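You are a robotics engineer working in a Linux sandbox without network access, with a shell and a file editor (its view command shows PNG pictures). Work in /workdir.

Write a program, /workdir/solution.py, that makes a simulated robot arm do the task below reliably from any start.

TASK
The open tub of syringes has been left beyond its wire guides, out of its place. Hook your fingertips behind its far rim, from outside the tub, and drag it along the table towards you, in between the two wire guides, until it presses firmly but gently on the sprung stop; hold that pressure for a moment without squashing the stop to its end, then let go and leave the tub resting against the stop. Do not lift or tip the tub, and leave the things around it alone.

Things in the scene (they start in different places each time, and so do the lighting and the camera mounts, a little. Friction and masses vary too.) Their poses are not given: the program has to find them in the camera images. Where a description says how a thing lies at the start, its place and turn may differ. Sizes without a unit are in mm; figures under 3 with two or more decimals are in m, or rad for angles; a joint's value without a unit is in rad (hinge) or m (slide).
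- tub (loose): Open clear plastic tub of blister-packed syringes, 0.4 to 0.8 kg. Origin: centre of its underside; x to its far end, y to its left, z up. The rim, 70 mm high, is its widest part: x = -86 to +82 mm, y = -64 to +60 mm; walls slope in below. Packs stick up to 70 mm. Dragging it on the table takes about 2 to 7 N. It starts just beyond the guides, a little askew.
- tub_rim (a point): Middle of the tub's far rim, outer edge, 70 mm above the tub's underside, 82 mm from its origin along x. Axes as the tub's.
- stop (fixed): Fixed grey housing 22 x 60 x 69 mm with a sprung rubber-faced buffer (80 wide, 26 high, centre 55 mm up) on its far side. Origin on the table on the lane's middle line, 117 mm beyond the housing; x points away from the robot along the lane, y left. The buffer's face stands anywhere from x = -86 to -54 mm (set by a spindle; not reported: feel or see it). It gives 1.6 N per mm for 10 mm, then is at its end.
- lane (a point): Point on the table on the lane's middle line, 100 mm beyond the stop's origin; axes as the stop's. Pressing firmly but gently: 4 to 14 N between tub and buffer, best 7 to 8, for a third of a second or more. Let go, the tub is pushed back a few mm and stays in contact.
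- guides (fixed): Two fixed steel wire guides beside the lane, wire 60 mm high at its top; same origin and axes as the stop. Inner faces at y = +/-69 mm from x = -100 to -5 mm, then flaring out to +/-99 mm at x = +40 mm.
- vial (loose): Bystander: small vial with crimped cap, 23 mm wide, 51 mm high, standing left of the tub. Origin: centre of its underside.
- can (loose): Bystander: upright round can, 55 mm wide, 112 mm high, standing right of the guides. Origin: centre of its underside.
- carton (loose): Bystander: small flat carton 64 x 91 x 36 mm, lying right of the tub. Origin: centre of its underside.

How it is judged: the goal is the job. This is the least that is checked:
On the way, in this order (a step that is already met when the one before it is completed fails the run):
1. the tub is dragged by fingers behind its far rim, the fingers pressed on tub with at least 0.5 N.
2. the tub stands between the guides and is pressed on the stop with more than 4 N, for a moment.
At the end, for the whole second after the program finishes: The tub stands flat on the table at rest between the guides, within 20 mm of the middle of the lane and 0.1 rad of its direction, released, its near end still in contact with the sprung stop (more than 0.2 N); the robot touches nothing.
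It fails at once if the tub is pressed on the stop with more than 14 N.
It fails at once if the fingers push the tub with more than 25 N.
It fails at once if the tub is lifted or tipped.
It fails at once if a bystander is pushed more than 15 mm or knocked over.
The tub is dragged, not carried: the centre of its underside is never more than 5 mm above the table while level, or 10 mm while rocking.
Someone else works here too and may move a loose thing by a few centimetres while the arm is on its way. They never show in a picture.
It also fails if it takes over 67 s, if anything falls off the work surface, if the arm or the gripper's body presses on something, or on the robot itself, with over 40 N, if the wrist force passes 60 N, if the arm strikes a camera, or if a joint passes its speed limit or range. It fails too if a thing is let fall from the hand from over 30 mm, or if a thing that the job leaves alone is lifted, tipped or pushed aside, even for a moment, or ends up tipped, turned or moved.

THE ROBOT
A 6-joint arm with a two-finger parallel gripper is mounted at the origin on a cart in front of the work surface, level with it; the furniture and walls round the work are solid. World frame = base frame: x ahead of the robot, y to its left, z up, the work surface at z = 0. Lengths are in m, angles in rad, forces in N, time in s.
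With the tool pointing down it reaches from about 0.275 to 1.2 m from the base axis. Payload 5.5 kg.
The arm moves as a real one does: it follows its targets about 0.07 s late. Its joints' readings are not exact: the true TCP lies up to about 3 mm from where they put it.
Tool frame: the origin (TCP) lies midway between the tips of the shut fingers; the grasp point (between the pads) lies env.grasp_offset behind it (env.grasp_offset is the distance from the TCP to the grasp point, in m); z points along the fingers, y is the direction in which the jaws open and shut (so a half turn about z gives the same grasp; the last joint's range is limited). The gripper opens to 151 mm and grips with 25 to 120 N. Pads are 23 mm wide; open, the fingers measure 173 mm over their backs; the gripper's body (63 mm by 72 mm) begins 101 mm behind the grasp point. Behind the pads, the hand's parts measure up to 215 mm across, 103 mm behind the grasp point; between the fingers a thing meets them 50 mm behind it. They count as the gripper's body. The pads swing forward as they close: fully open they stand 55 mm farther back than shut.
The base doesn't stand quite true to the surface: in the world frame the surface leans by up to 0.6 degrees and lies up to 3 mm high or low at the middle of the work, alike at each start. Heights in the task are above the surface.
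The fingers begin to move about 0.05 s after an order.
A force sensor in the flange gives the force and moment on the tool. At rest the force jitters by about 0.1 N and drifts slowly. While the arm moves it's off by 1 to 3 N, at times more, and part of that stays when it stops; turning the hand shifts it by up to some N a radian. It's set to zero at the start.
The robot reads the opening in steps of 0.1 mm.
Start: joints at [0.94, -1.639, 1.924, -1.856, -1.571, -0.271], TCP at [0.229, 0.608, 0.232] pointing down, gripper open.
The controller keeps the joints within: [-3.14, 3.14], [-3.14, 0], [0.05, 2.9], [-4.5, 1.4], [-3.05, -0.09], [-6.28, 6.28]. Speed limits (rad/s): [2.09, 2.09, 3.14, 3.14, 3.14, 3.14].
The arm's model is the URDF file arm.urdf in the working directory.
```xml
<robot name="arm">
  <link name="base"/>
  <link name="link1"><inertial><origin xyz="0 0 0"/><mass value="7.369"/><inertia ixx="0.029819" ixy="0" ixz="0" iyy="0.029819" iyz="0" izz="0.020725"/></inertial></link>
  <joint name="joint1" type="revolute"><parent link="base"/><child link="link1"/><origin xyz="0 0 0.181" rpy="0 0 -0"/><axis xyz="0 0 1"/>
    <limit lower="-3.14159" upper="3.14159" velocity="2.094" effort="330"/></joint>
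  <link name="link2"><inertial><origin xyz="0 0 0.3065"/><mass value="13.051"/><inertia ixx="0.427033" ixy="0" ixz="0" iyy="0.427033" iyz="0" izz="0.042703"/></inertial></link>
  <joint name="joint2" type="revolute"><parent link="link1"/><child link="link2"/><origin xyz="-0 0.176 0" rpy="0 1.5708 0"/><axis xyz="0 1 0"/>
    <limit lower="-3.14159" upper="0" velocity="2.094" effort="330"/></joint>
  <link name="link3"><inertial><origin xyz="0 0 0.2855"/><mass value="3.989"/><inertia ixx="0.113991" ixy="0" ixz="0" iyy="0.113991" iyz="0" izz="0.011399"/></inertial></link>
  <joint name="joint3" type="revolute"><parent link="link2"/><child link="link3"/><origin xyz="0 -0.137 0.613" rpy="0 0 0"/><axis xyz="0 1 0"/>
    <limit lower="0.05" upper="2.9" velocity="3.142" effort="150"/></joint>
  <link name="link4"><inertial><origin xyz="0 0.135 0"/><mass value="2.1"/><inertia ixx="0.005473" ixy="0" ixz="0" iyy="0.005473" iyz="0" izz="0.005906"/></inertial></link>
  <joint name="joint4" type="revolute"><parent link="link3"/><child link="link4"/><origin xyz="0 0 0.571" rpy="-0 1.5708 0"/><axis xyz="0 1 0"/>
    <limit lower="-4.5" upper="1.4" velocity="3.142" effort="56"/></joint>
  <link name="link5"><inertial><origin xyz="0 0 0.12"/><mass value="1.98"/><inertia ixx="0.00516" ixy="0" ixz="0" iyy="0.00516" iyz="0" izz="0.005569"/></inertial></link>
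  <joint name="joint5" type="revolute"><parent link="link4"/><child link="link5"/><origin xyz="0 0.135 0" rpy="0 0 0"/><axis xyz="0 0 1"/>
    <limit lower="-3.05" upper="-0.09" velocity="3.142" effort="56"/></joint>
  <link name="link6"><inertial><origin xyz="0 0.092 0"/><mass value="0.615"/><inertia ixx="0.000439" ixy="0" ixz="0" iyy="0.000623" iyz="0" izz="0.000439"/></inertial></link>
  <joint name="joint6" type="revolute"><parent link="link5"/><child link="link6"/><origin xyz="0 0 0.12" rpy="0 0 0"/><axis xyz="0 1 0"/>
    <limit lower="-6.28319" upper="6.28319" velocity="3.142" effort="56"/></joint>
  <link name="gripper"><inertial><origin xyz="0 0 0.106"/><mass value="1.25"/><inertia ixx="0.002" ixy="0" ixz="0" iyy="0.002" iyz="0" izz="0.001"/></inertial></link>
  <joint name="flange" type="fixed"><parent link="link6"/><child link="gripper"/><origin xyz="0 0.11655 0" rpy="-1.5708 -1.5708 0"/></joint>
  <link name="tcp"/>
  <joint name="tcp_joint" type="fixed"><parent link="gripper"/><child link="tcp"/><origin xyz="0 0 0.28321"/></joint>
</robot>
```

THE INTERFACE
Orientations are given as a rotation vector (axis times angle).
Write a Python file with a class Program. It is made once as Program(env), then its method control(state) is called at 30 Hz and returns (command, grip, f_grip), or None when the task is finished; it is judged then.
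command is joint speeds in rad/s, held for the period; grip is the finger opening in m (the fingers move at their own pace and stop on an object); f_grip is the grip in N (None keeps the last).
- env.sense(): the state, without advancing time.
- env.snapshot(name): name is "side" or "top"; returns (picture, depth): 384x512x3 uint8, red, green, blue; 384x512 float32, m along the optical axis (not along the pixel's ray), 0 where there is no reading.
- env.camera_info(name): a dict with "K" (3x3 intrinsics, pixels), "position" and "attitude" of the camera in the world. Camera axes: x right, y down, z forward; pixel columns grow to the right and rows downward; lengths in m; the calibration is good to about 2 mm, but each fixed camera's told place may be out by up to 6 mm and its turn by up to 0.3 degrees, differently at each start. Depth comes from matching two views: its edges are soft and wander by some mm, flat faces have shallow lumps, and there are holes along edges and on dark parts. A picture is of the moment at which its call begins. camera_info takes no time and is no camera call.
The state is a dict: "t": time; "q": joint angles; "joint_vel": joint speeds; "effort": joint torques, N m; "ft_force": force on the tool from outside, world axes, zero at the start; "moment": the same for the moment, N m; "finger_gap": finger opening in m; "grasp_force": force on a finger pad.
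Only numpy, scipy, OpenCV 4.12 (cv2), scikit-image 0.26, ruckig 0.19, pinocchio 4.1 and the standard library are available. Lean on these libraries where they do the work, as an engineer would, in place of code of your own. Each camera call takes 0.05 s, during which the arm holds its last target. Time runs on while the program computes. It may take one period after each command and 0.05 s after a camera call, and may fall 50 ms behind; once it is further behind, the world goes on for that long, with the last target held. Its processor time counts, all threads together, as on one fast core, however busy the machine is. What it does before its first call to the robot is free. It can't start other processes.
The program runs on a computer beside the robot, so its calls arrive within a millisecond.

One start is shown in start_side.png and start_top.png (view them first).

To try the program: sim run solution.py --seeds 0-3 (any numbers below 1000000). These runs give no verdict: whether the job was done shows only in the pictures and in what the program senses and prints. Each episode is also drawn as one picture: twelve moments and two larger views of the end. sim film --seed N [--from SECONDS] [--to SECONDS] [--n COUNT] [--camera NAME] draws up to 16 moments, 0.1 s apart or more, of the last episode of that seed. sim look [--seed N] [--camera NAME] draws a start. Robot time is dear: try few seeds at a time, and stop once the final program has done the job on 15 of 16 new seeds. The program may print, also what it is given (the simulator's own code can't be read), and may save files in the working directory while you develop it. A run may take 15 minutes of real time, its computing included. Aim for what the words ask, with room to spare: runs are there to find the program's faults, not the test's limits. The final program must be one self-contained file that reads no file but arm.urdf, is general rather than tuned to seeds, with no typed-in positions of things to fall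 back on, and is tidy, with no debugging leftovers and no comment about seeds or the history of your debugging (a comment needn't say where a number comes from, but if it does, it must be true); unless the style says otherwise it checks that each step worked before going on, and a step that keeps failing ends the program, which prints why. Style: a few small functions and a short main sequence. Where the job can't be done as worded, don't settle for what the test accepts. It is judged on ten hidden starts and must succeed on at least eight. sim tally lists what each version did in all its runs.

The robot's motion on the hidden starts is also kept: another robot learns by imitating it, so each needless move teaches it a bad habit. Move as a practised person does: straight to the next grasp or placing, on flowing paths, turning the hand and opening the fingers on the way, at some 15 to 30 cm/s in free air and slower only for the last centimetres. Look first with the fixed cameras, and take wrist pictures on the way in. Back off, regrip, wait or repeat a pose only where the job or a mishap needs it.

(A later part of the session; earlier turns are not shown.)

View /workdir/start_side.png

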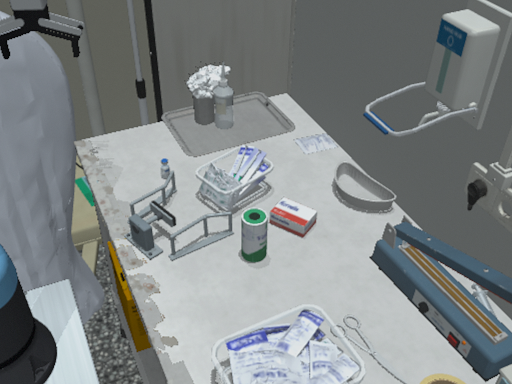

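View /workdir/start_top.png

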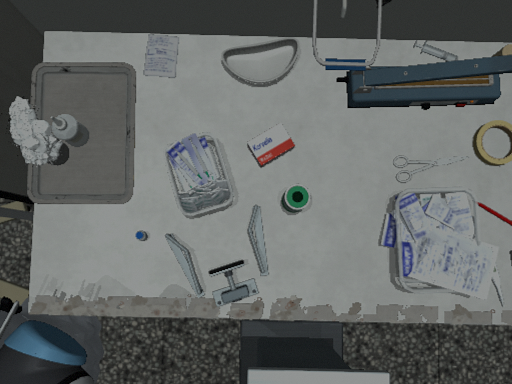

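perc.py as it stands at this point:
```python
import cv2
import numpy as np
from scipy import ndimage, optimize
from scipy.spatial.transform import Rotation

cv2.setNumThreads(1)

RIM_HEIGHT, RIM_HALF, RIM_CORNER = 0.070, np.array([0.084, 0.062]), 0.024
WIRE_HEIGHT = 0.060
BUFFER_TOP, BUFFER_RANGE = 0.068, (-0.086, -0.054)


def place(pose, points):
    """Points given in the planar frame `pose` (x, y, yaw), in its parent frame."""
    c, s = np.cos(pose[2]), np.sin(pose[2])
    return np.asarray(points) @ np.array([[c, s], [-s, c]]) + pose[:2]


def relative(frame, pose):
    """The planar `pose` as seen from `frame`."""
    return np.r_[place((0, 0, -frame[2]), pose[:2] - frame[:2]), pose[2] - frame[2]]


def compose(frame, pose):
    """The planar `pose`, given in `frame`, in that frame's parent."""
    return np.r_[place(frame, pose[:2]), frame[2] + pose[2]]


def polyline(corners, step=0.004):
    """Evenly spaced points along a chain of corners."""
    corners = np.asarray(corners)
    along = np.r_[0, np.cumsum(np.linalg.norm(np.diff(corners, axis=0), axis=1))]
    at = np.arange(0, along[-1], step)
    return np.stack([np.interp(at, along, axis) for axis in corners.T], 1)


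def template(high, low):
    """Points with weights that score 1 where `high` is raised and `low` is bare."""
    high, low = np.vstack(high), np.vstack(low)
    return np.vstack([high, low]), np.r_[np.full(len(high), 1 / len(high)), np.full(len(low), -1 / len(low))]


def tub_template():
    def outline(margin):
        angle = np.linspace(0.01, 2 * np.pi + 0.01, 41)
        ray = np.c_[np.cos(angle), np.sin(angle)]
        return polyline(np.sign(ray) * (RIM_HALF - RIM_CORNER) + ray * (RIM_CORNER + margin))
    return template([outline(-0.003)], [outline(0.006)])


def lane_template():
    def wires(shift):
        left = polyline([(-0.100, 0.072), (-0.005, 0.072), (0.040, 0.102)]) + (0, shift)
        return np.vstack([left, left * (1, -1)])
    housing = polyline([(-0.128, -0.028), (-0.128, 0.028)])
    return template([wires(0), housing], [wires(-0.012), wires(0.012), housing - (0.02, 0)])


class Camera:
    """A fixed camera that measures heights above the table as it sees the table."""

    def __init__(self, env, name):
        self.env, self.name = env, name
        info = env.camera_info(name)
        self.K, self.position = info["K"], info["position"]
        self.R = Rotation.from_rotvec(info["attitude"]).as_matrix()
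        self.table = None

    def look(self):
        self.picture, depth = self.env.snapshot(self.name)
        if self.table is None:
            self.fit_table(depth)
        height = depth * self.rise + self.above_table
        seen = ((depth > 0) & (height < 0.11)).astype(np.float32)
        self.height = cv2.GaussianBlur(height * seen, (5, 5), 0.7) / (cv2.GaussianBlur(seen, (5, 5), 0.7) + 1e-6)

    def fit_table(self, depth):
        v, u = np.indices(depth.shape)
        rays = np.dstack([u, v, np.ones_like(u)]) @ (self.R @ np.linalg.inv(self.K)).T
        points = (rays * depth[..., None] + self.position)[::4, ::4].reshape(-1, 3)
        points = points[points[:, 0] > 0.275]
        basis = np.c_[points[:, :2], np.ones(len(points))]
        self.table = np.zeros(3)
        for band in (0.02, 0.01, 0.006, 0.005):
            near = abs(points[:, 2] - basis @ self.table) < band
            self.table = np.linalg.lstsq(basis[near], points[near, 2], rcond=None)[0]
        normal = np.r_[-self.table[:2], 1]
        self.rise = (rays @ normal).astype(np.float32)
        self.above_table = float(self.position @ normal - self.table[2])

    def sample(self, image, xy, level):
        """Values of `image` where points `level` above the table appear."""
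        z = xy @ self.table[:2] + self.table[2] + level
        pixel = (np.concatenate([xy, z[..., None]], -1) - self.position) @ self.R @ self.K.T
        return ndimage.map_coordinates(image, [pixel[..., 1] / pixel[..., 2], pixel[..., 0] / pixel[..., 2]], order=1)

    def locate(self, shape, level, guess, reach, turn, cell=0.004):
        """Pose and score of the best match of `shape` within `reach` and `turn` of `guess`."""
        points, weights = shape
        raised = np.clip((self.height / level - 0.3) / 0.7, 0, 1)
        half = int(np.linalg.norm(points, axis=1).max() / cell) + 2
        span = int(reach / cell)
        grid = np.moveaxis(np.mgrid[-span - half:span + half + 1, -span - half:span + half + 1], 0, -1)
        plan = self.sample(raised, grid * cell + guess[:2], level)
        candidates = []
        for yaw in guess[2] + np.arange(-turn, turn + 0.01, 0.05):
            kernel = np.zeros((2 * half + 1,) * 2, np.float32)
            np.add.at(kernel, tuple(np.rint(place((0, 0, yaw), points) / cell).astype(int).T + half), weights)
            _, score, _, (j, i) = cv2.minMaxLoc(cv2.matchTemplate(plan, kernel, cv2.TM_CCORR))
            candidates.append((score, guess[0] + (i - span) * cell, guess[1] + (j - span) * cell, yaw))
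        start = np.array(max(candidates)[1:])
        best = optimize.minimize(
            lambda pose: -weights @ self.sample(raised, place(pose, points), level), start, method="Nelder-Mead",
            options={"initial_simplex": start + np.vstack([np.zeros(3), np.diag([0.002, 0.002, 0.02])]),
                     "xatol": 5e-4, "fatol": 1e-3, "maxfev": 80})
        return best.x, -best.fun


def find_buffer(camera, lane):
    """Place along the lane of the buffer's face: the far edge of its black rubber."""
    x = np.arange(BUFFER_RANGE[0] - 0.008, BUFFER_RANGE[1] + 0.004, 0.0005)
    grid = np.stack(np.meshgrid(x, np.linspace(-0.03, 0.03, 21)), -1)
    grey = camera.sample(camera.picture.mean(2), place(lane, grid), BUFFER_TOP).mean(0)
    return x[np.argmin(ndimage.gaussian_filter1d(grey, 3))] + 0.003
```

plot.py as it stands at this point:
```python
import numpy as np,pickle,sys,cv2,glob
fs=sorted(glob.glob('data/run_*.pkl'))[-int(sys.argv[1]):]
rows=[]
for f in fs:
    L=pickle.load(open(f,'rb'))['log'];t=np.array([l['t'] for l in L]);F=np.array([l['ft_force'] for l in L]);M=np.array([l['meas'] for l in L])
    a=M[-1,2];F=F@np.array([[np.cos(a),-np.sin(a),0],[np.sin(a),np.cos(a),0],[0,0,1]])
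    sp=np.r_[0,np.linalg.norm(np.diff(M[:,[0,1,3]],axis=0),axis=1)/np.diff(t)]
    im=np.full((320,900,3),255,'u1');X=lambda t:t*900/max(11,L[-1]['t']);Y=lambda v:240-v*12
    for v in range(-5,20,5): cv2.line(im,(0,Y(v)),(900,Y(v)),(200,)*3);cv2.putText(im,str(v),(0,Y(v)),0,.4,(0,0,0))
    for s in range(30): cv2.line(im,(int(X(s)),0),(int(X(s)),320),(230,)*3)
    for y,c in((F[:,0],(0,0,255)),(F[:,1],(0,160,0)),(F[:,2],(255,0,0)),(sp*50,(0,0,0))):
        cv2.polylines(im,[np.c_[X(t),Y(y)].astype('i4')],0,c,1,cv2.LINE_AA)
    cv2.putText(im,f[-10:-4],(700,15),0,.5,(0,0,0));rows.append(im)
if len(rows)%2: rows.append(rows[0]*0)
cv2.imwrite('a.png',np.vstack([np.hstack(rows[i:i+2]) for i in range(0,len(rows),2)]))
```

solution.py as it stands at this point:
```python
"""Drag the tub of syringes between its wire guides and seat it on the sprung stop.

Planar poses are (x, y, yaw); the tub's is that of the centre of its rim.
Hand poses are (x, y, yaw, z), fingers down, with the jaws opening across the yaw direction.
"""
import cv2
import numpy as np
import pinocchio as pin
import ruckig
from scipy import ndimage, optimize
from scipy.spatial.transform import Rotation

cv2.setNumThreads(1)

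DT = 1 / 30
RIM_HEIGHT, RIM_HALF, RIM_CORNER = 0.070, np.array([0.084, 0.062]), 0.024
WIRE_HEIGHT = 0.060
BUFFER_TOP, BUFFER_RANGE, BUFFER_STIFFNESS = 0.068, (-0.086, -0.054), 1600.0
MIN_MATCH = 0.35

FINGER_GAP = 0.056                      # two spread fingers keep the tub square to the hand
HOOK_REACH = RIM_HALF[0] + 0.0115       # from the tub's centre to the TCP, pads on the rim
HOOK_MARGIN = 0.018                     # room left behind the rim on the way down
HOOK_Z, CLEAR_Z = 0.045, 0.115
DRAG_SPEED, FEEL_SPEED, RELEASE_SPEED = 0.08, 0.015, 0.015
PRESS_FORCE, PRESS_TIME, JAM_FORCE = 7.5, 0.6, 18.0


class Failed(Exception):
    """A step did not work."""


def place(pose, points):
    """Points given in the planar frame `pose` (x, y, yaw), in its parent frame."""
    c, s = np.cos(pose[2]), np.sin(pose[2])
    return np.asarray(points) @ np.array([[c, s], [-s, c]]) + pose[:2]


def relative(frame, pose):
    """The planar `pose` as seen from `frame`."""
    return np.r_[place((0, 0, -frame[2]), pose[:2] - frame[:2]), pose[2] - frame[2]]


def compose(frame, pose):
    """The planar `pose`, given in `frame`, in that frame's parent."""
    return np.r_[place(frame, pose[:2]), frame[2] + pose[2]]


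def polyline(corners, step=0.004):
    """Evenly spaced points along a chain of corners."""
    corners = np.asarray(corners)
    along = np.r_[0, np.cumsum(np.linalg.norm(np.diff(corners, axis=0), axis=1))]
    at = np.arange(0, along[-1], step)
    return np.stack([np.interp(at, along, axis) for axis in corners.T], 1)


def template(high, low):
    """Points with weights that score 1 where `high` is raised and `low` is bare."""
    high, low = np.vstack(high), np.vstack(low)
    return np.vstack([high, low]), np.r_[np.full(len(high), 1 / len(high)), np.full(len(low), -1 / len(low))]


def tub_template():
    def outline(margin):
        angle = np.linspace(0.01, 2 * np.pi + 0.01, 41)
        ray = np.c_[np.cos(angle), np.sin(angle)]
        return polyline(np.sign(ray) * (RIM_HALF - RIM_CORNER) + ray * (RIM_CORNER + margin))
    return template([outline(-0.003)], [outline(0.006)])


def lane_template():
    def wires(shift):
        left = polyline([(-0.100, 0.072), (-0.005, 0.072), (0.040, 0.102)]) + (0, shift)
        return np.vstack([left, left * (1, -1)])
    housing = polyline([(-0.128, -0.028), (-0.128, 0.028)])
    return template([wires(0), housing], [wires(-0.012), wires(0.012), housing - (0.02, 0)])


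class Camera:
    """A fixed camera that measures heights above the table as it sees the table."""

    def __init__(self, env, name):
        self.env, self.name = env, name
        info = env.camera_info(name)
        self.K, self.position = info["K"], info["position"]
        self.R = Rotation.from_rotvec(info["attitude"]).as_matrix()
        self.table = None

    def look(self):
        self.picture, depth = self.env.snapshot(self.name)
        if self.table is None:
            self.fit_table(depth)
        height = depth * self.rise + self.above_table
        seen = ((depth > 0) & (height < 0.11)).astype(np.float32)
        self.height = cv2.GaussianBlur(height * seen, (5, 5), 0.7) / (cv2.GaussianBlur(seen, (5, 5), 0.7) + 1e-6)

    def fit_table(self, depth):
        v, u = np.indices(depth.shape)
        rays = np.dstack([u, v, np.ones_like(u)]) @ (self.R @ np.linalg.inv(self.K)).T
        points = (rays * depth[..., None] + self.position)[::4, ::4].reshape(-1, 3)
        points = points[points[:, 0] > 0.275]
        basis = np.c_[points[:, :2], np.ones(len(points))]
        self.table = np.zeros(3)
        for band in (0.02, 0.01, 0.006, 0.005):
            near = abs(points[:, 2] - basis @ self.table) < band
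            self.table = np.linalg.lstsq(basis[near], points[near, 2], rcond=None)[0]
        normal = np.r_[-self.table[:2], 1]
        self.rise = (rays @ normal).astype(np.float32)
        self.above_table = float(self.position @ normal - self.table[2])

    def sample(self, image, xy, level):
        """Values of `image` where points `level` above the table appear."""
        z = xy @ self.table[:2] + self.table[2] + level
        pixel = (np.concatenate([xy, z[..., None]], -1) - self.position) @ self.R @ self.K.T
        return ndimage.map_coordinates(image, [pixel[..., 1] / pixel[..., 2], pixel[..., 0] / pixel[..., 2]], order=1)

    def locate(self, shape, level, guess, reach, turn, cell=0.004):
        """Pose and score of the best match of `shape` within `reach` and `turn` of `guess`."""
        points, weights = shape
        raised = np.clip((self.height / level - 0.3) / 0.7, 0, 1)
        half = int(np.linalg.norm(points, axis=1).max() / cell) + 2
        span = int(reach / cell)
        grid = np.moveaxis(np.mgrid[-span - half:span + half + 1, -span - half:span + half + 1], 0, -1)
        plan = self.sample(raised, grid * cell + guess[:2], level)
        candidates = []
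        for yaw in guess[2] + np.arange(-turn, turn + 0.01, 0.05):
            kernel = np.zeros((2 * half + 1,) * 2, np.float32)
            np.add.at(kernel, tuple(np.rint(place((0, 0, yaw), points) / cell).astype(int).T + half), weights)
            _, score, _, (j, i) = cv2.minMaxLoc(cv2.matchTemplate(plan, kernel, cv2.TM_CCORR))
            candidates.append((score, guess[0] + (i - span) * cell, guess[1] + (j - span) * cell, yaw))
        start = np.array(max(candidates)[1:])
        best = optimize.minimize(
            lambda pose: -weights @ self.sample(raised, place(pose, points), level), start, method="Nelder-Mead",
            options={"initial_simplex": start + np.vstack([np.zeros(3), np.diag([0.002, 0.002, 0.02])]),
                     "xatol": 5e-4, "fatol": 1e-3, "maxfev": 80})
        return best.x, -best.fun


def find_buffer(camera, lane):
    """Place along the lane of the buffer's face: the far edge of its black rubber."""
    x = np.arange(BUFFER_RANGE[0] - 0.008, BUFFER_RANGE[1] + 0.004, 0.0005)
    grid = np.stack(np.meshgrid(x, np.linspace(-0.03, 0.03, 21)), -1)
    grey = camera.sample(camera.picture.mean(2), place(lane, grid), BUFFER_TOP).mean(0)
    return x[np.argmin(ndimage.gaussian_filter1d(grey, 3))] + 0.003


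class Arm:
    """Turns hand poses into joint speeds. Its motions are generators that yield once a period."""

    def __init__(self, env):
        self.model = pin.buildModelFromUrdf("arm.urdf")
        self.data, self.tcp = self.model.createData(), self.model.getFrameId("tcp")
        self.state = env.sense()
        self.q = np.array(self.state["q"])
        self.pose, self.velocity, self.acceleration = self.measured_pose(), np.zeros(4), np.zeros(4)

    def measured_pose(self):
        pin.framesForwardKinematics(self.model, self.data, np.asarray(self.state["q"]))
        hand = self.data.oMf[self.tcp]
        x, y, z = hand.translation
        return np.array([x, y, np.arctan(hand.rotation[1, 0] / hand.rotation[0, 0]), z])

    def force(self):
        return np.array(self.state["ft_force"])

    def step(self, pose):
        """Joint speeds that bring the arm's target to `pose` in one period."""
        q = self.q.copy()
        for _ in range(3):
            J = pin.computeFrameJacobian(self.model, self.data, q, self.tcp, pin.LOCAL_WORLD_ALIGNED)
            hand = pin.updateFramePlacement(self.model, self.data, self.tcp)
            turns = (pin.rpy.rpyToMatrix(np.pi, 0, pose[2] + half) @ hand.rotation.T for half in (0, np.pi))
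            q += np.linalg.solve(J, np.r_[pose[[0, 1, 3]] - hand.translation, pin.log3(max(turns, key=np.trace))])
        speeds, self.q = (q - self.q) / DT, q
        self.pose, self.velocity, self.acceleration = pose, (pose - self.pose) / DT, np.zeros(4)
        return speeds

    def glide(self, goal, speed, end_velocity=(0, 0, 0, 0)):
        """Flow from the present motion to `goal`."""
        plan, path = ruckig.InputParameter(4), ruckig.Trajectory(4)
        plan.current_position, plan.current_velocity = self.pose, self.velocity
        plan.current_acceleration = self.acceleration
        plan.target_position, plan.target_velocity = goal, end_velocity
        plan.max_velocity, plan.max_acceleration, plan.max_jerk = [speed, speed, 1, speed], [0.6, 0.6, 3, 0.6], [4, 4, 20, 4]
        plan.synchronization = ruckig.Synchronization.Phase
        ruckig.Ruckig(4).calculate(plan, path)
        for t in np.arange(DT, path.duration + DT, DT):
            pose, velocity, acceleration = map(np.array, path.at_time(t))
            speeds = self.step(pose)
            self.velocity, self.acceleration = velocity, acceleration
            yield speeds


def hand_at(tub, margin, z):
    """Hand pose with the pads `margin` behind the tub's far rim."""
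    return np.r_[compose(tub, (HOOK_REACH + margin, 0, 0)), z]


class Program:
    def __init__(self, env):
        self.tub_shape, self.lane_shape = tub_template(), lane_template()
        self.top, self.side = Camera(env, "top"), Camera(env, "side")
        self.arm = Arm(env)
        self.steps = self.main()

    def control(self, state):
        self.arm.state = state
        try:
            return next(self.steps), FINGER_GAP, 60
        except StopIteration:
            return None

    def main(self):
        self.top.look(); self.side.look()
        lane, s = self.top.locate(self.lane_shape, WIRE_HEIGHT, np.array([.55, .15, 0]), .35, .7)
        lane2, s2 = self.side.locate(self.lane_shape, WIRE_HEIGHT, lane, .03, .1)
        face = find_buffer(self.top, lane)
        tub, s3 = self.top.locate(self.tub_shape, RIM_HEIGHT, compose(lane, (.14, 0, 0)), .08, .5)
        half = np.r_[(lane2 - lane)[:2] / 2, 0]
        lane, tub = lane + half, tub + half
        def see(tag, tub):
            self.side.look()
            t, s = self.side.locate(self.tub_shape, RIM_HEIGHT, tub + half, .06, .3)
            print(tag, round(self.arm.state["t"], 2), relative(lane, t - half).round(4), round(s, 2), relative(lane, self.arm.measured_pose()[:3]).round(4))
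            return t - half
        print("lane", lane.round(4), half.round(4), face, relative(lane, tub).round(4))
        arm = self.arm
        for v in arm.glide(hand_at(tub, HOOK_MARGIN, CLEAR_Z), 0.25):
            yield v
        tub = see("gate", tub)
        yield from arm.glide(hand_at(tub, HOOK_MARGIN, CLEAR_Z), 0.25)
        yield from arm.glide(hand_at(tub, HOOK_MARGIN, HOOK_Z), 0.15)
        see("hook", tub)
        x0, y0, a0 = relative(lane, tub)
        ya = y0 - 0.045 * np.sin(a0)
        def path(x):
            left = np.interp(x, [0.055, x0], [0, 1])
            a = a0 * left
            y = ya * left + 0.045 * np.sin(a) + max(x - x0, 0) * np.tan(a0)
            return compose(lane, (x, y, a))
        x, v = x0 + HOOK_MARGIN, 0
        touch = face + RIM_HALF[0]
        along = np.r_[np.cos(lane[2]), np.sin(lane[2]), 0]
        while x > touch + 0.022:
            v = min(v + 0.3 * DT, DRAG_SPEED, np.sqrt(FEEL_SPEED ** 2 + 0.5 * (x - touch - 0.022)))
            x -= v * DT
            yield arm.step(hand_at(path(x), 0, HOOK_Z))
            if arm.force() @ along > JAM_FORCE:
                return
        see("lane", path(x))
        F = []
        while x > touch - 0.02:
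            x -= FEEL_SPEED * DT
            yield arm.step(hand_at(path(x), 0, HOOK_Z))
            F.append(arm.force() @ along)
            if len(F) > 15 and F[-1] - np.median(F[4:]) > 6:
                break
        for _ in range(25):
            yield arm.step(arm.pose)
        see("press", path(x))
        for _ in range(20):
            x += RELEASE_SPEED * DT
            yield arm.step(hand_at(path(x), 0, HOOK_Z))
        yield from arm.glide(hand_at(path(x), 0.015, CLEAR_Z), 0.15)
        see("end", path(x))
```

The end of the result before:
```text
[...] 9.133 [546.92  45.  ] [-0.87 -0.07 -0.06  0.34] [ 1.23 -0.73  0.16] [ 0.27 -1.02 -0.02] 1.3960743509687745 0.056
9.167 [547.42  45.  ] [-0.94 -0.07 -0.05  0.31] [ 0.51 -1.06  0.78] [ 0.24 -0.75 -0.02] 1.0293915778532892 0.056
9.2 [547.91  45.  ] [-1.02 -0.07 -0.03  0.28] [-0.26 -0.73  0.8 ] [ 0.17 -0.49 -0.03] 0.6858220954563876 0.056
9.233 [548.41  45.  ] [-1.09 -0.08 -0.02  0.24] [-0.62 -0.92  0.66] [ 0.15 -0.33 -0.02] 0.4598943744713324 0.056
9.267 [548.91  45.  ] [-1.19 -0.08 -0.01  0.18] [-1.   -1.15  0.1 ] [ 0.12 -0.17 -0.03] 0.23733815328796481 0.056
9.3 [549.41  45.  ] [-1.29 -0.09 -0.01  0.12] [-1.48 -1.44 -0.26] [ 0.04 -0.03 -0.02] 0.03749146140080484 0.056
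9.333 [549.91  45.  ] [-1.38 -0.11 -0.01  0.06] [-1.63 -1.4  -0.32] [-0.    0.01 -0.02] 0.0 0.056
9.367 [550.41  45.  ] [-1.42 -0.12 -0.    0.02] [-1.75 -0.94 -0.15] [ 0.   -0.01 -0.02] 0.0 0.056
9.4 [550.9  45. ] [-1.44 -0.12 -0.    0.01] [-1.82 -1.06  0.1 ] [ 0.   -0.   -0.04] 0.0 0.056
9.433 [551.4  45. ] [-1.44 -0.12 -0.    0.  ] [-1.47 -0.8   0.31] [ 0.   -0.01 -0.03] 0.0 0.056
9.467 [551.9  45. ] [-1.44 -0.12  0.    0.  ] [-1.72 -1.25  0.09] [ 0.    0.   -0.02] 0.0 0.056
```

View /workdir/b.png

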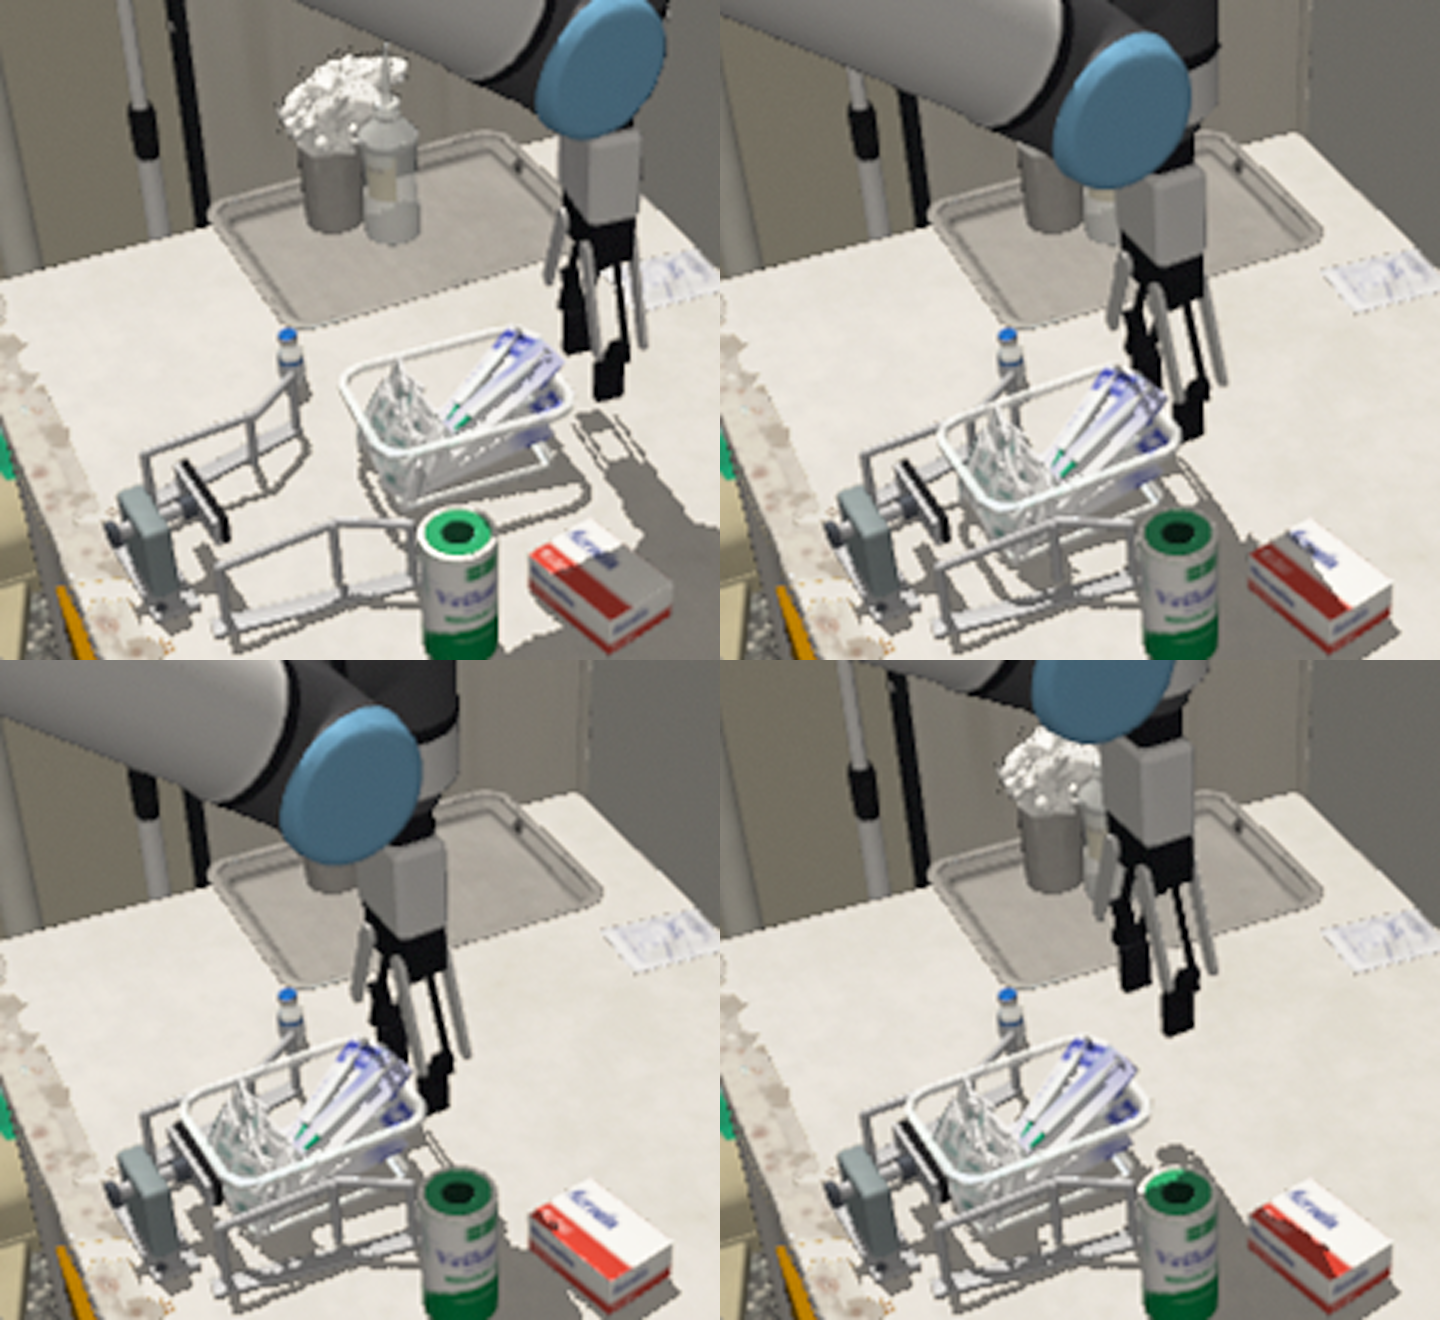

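```bash
cd /workdir; python3 - <<'E'
s=open('solution.py').read()
a=s.index('FINGER_GAP =');b=s.index('class Failed')
s=s[:a]+'''FINGER_GAP, GRIP_FORCE = 0.056, 60.0    # two spread fingers keep the tub square to the hand
HOOK_REACH = RIM_HALF[0] + 0.0115       # from the tub's centre to the TCP, pads on the rim
HOOK_Z, CLEAR_Z = 0.045, 0.115
STEER_POINT = 0.045                     # the pushed tub turns about a point this far ahead of its centre
STRAIGHT_FROM = 0.060                   # the tub is lined up when its centre gets this far down the lane
FEEL_DISTANCE = 0.014                   # the last stretch before the buffer is taken slowly
AIR_SPEED, DRAG_SPEED, TOUCH_SPEED, FEEL_SPEED, DRAG_ACCELERATION = 0.23, 0.09, 0.04, 0.015, 0.25
PRESS_FORCE, PRESS_TIME = 7.5, 0.6
RUN_ON_FORCE = 1.6                      # what the lagging arm adds after its target has stopped
TOUCH_FORCE, BUMP_FORCE, JAM_FORCE = 0.5, 6.0, 18.0
ATTEMPTS = 3


'''+s[b:]
s=s.replace("BUFFER_TOP, BUFFER_RANGE, BUFFER_STIFFNESS = 0.068, (-0.086, -0.054), 1600.0","BUFFER_TOP, BUFFER_RANGE = 0.068, (-0.086, -0.054)")
s=s.replace("MIN_MATCH = 0.35","MIN_MATCH = 0.3")
s=s.replace("from scipy import ndimage, optimize","from scipy import interpolate, ndimage, optimize")
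s=s.replace('''    def locate(self, shape, level, guess, reach, turn, cell=0.004):
        """Pose and score of the best match of `shape` within `reach` and `turn` of `guess`."""
        points, weights = shape
''','''    def view_centre(self):
        axis = self.R[:, 2]
        return np.r_[(self.position - axis * self.position[2] / axis[2])[:2], 0]

    def locate(self, shape, guess, reach, turn, cell=0.004):
        """Pose of the best match of `shape` within `reach` and `turn` of `guess`."""
        name, level, points, weights = shape
''')
s=s.replace('''        return best.x, -best.fun
''','''        if -best.fun < MIN_MATCH:
            raise Failed(f"the {self.name} camera does not find the {name}")
        return best.x
''')
s=s.replace('''def template(high, low):
    """Points with weights that score 1 where `high` is raised and `low` is bare."""
    high, low = np.vstack(high), np.vstack(low)
    return np.vstack([high, low]), np.r_[np.full(len(high), 1 / len(high)), np.full(len(low), -1 / len(low))]
''','''def template(name, level, high, low):
    """Weighted points that score 1 where `high` is raised to `level` and `low` is bare table."""
    high, low = np.vstack(high), np.vstack(low)
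    weights = np.r_[np.full(len(high), 1 / len(high)), np.full(len(low), -1 / len(low))]
    return name, level, np.vstack([high, low]), weights
''')
s=s.replace("template([outline","template(\"tub\", RIM_HEIGHT, [outline").replace("template([wires","template(\"guides\", WIRE_HEIGHT, [wires")
s=s.replace('''class Arm:''','''class Scene:
    """Poses of the lane and the tub, in a frame midway between the two cameras' calibrations."""

    def __init__(self, env):
        self.top, self.side = Camera(env, "top"), Camera(env, "side")
        self.lane = self.tub = self.seat = self.side_bias = None

    def survey(self):
        self.top.look()
        self.side.look()
        lane = self.top.locate(lane_template(), self.top.view_centre(), 0.4, 0.7)
        tub = self.top.locate(tub_template(), compose(lane, (0.04 + RIM_HALF[0], 0, 0)), 0.09, 0.5)
        self.side_bias = (self.side.locate(tub_template(), tub, 0.03, 0.1) - tub) * (0.5, 0.5, 0)
        self.seat = find_buffer(self.top, lane) + RIM_HALF[0]
        self.lane, self.tub = lane + self.side_bias, tub + self.side_bias

    def see_tub(self):
        """The tub's pose from the side camera, whose view the arm leaves free."""
        self.side.look()
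        return self.side.locate(tub_template(), self.tub + self.side_bias, 0.07, 0.35) - self.side_bias

    def tub_moved(self):
        seen = self.see_tub()
        change = seen - self.tub
        moved = np.linalg.norm(change[:2]) > 0.007 or abs(change[2]) > 0.09
        if moved:
            self.tub = seen
        return moved


class Arm:''')
s=s.replace('''    def force(self):
        return np.array(self.state["ft_force"])
''','''    def push(self):
        """Force with which the two pads push the tub, backed up by the coarser wrist sensor."""
        return max(2 * self.state["grasp_force"], np.linalg.norm(self.state["ft_force"][:2]) - 5.0)
''')
s=s.replace('''        plan.max_velocity, plan.max_acceleration, plan.max_jerk = [speed, speed, 1, speed], [0.6, 0.6, 3, 0.6], [4, 4, 20, 4]
''','''        plan.max_velocity = [AIR_SPEED, AIR_SPEED, 1.0, AIR_SPEED]
        plan.max_acceleration, plan.max_jerk = [0.6, 0.6, 3.0, 0.6], [4.0, 4.0, 20.0, 4.0]
''').replace("def glide(self, goal, speed, end","def glide(self, goal, end")
s=s[:s.index('class Program')]+'''def reach_over(arm, scene):
    """Fly to above the spot behind the far rim, checking on arrival that the tub is still there."""
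    for _ in range(2 * ATTEMPTS):
        goal = hand_at(scene.tub, 0.024, CLEAR_Z)
        flight = arm.glide(goal, (0, 0, 0, -0.06))
        for speeds in flight:
            yield speeds
            if np.linalg.norm((arm.pose - goal)[[0, 1, 3]]) < 0.025:
                break
        if not scene.tub_moved():
            yield from flight
            return
    raise Failed("the tub does not stay still")


def hook(arm, scene):
    """Dip behind the far rim and close in until the pads feel it. Returns the tub's error in x."""
    inward = np.r_[place((0, 0, scene.tub[2]), (-TOUCH_SPEED, 0)), 0, 0]
    unloaded = arm.state["ft_force"][2]
    for speeds in arm.glide(hand_at(scene.tub, 0.012, HOOK_Z), inward):
        yield speeds
        if arm.state["ft_force"][2] - unloaded > BUMP_FORCE:
            raise Failed("the fingers landed on something")
    while True:
        gap = relative(scene.tub, arm.measured_pose()[:3])[0] - HOOK_REACH
        if arm.push() > TOUCH_FORCE:
            return gap
        if gap < -0.025:
            raise Failed("the fingers missed the rim")
        yield arm.step(arm.pose + inward * DT)


def lane_path(lane, hand):
    """Hand pose as a function of the tub's x in the lane, and the present x."""
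    x0, y0, yaw0 = relative(lane, compose(hand[:3], (-HOOK_REACH, 0, 0)))
    end = min(STRAIGHT_FROM, x0 - 0.04)
    fade = interpolate.PchipInterpolator([end - 1, end, (end + x0) / 2, x0], [0, 0, 0.45, 1])

    def hand_pose(x):
        yaw = yaw0 * fade(x) ** 2
        y = (y0 - STEER_POINT * yaw0) * fade(x) + STEER_POINT * yaw
        return hand_at(compose(lane, (x, y, yaw)), 0, HOOK_Z)
    return hand_pose, x0


def drag_to_stop(arm, scene, error):
    """Steer the tub down the lane until the buffer adds its force. Returns the sliding friction."""
    hand_pose, x = lane_path(scene.lane, arm.pose)
    seat, speed, sink = scene.seat + error, TOUCH_SPEED, 0.0
    trail = [(x, arm.push())]
    while x > seat - 0.02:
        braking = np.sqrt(FEEL_SPEED ** 2 + 2 * DRAG_ACCELERATION * max(x - seat - FEEL_DISTANCE, 0))
        speed = min(speed + DRAG_ACCELERATION * DT, DRAG_SPEED, braking)
        x -= speed * DT
        # The arm yields upwards under load; keep its height so that it does not pull the rim up.
        sink += 0.3 * (arm.measured_pose()[3] - HOOK_Z)
        yield arm.step(hand_pose(x) - (0, 0, 0, sink))
        trail.append((x, arm.push()))
        scene.tub = compose(arm.pose[:3], (-HOOK_REACH, 0, 0))
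        earlier = [force for at, force in trail if at > x + 0.006][-6:]
        if x < seat + FEEL_DISTANCE + 0.006 and earlier:
            friction = np.median(earlier)
            if arm.push() - friction > PRESS_FORCE - RUN_ON_FORCE:
                return friction
        if arm.push() > JAM_FORCE:
            raise Failed("the tub jammed")
    raise Failed("the tub did not meet the stop")


def hold(arm, friction):
    for _ in range(round(PRESS_TIME / DT)):
        yield arm.step(arm.pose)
    if arm.push() < max(friction, PRESS_FORCE):
        raise Failed("the pressure on the stop did not hold")


def let_go(arm):
    """Ease off, so that the spring does not throw the tub clear of the buffer, then rise."""
    outward = np.r_[place((0, 0, arm.pose[2]), (1, 0)), 0, 0]
    for _ in range(round(0.015 / FEEL_SPEED / DT)):
        if arm.push() < 0.1:
            break
        yield arm.step(arm.pose + outward * FEEL_SPEED * DT)
    yield from arm.glide(np.r_[(arm.pose + outward * 0.024)[:3], CLEAR_Z])


def check_seated(scene):
    scene.tub = scene.see_tub()
    x, y, yaw = relative(scene.lane, scene.tub)
    if abs(x - scene.seat) > 0.012 or abs(y) > 0.015 or abs(yaw) > 0.12:
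        raise Failed("the tub is not seated in the lane")


def main(arm, scene):
    for _ in range(ATTEMPTS):
        try:
            if scene.lane is None:
                scene.survey()
            yield from reach_over(arm, scene)
            error = yield from hook(arm, scene)
            friction = yield from drag_to_stop(arm, scene, error)
            yield from hold(arm, friction)
            yield from let_go(arm)
            check_seated(scene)
            print("Done: the tub rests against the stop.")
            return
        except Failed as failure:
            print(f"Attempt failed: {failure}.")
            if arm.pose[3] < CLEAR_Z - 0.005:
                yield from let_go(arm)
    print(f"Giving up after {ATTEMPTS} attempts.")


class Program:
    def __init__(self, env):
        self.arm = Arm(env)
        self.steps = main(self.arm, Scene(env))

    def control(self, state):
        self.arm.state = state
        speeds = next(self.steps, None)
        return None if speeds is None else (speeds, FINGER_GAP, GRIP_FORCE)
'''
open('solution.py','w').write(s)
E
cat >> logwrap.txt <<'E'

np.set_printoptions(precision=4,suppress=True)
_see=Scene.see_tub
def see(s):
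    r=_see(s); print(" see",relative(s.lane,r),"belief",relative(s.lane,s.tub),"seat %.4f"%s.seat,"bias",s.side_bias[:2]); return r
Scene.see_tub=see
_d=drag_to_stop
def drag_to_stop(arm,scene,error):
    f=yield from _d(arm,scene,error)
    print(" err %.4f friction %.2f stop-seat %.4f"%(error,f,relative(scene.lane,scene.tub)[0]-scene.seat-error)); return f
_h=hold
def hold(arm,f):
    yield from _h(arm,f); print(" press %.2f"%(arm.push()-f))
E
sed -i 's/(sp\*50,(0,0,0)))/(sp*50,(0,0,0)),(np.array([2*l["grasp_force"] for l in L]),(255,0,255)),(np.array([np.hypot(*l["moment"][:2])\/.375 for l in L]),(0,200,255)))/' plot.py
cat solution.py logwrap.txt > dev.py; sim run dev.py --seeds 0-5; python3 plot.py 6
```

View /workdir/a.png

```text
seed 0: ran (14.88 s)
  peaks (forces smoothed over 0.04 s; joint_speed as a share of its limit): {'wrist_N': 8.23, 'joint_speed': 0.24}
  printed:
     see [ 0.1432  0.0141 -0.213 ] belief [ 0.1424  0.0154 -0.1934] seat 0.0165 bias [-0.0034  0.0003]
    Attempt failed: the tub did not meet the stop.
     see [ 0.0167  0.0003 -0.0125] belief [ 0.0103 -0.      0.    ] seat 0.0165 bias [-0.0034  0.0003]
     err 0.0129 friction 2.02 stop-seat -0.0204
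     press 6.20
     see [ 0.0164  0.0008 -0.0372] belief [0.009 0.    0.   ] seat 0.0165 bias [-0.0034  0.0003]
    Done: the tub rests against the stop.
    /workdir/data/run_1799221100_229.pkl t 13.5333
seed 1: ran (9.63 s)
  peaks (forces smoothed over 0.04 s; joint_speed as a share of its limit): {'wrist_N': 8.82, 'joint_speed': 0.22}
  printed:
     see [ 0.1465 -0.0198  0.0078] belief [ 0.1456 -0.0204  0.0111] seat 0.0290 bias [ 0.0019 -0.0077]
     err 0.0001 friction 1.80 stop-seat -0.0047
     press 6.73
     see [0.0299 0.0014 0.0428] belief [ 0.0244 -0.      0.    ] seat 0.0290 bias [ 0.0019 -0.0077]
    Done: the tub rests against the stop.
    /workdir/data/run_1799221100_975.pkl t 8.2833
seed 2: ran (10.03 s)
  peaks (forces smoothed over 0.04 s; joint_speed as a share of its limit): {'wrist_N': 9.24, 'joint_speed': 0.23}
  printed:
     see [ 0.1367  0.0047 -0.1503] belief [ 0.1364  0.0051 -0.1277] seat 0.0045 bias [-0.0018  0.0029]
     err -0.0040 friction 1.89 stop-seat -0.0062
     press 6.98
     see [ 0.0078 -0.0021 -0.0479] belief [-0.0057 -0.      0.    ] seat 0.0045 bias [-0.0018  0.0029]
    Done: the tub rests against the stop.
    /workdir/data/run_1799221100_443.pkl t 8.6833
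seed 3: ran (9.9 s)
  peaks (forces smoothed over 0.04 s; joint_speed as a share of its limit): {'wrist_N': 8.88, 'joint_speed': 0.25}
  printed:
     see [ 0.1496 -0.0154  0.0047] belief [ 0.1493 -0.0154  0.0022] seat 0.0275 bias [0.0012 0.0004]
     err -0.0013 friction 1.61 stop-seat -0.0064
     press 6.97
     see [ 0.0272  0.0013 -0.0188] belief [ 0.0199 -0.      0.    ] seat 0.0275 bias [0.0012 0.0004]
    Done: the tub rests against the stop.
    /workdir/data/run_1799221100_658.pkl t 8.55
seed 4: ran (9.87 s)
  peaks (forces smoothed over 0.04 s; joint_speed as a share of its limit): {'wrist_N': 8.76, 'joint_speed': 0.24}
  printed:
     see [0.151 0.002 0.017] belief [ 0.1518  0.0004 -0.0247] seat 0.0145 bias [ 0.0007 -0.0033]
     err 0.0042 friction 1.54 stop-seat -0.0063
     press 6.89
     see [0.0161 0.0036 0.0185] belief [ 0.0124 -0.      0.    ] seat 0.0145 bias [ 0.0007 -0.0033]
    Done: the tub rests against the stop.
    /workdir/data/run_1799221131_142.pkl t 8.5167
seed 5: ran (9.6 s)
  peaks (forces smoothed over 0.04 s; joint_speed as a share of its limit): {'wrist_N': 8.64, 'joint_speed': 0.2}
  printed:
     see [ 0.1331  0.0171 -0.0919] belief [ 0.1335  0.018  -0.0971] seat 0.0175 bias [-0.0026  0.0009]
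     err 0.0014 friction 1.65 stop-seat -0.0048
     press 6.60
     see [0.0172 0.0012 0.0021] belief [0.014 0.    0.   ] seat 0.0175 bias [-0.0026  0.0009]
    Done: the tub rests against the stop.
    /workdir/data/run_1799221131_765.pkl t 8.25
seed 0 drawn, picture: /workdir/pics/film_14_0.png
seed 1 drawn, picture: /workdir/pics/film_14_1.png
seed 2 drawn, picture: /workdir/pics/film_14_2.png
seed 3 drawn, picture: /workdir/pics/film_14_3.png
seed 4 drawn, picture: /workdir/pics/film_14_4.png
seed 5 drawn, picture: /workdir/pics/film_14_5.png
6 run
```

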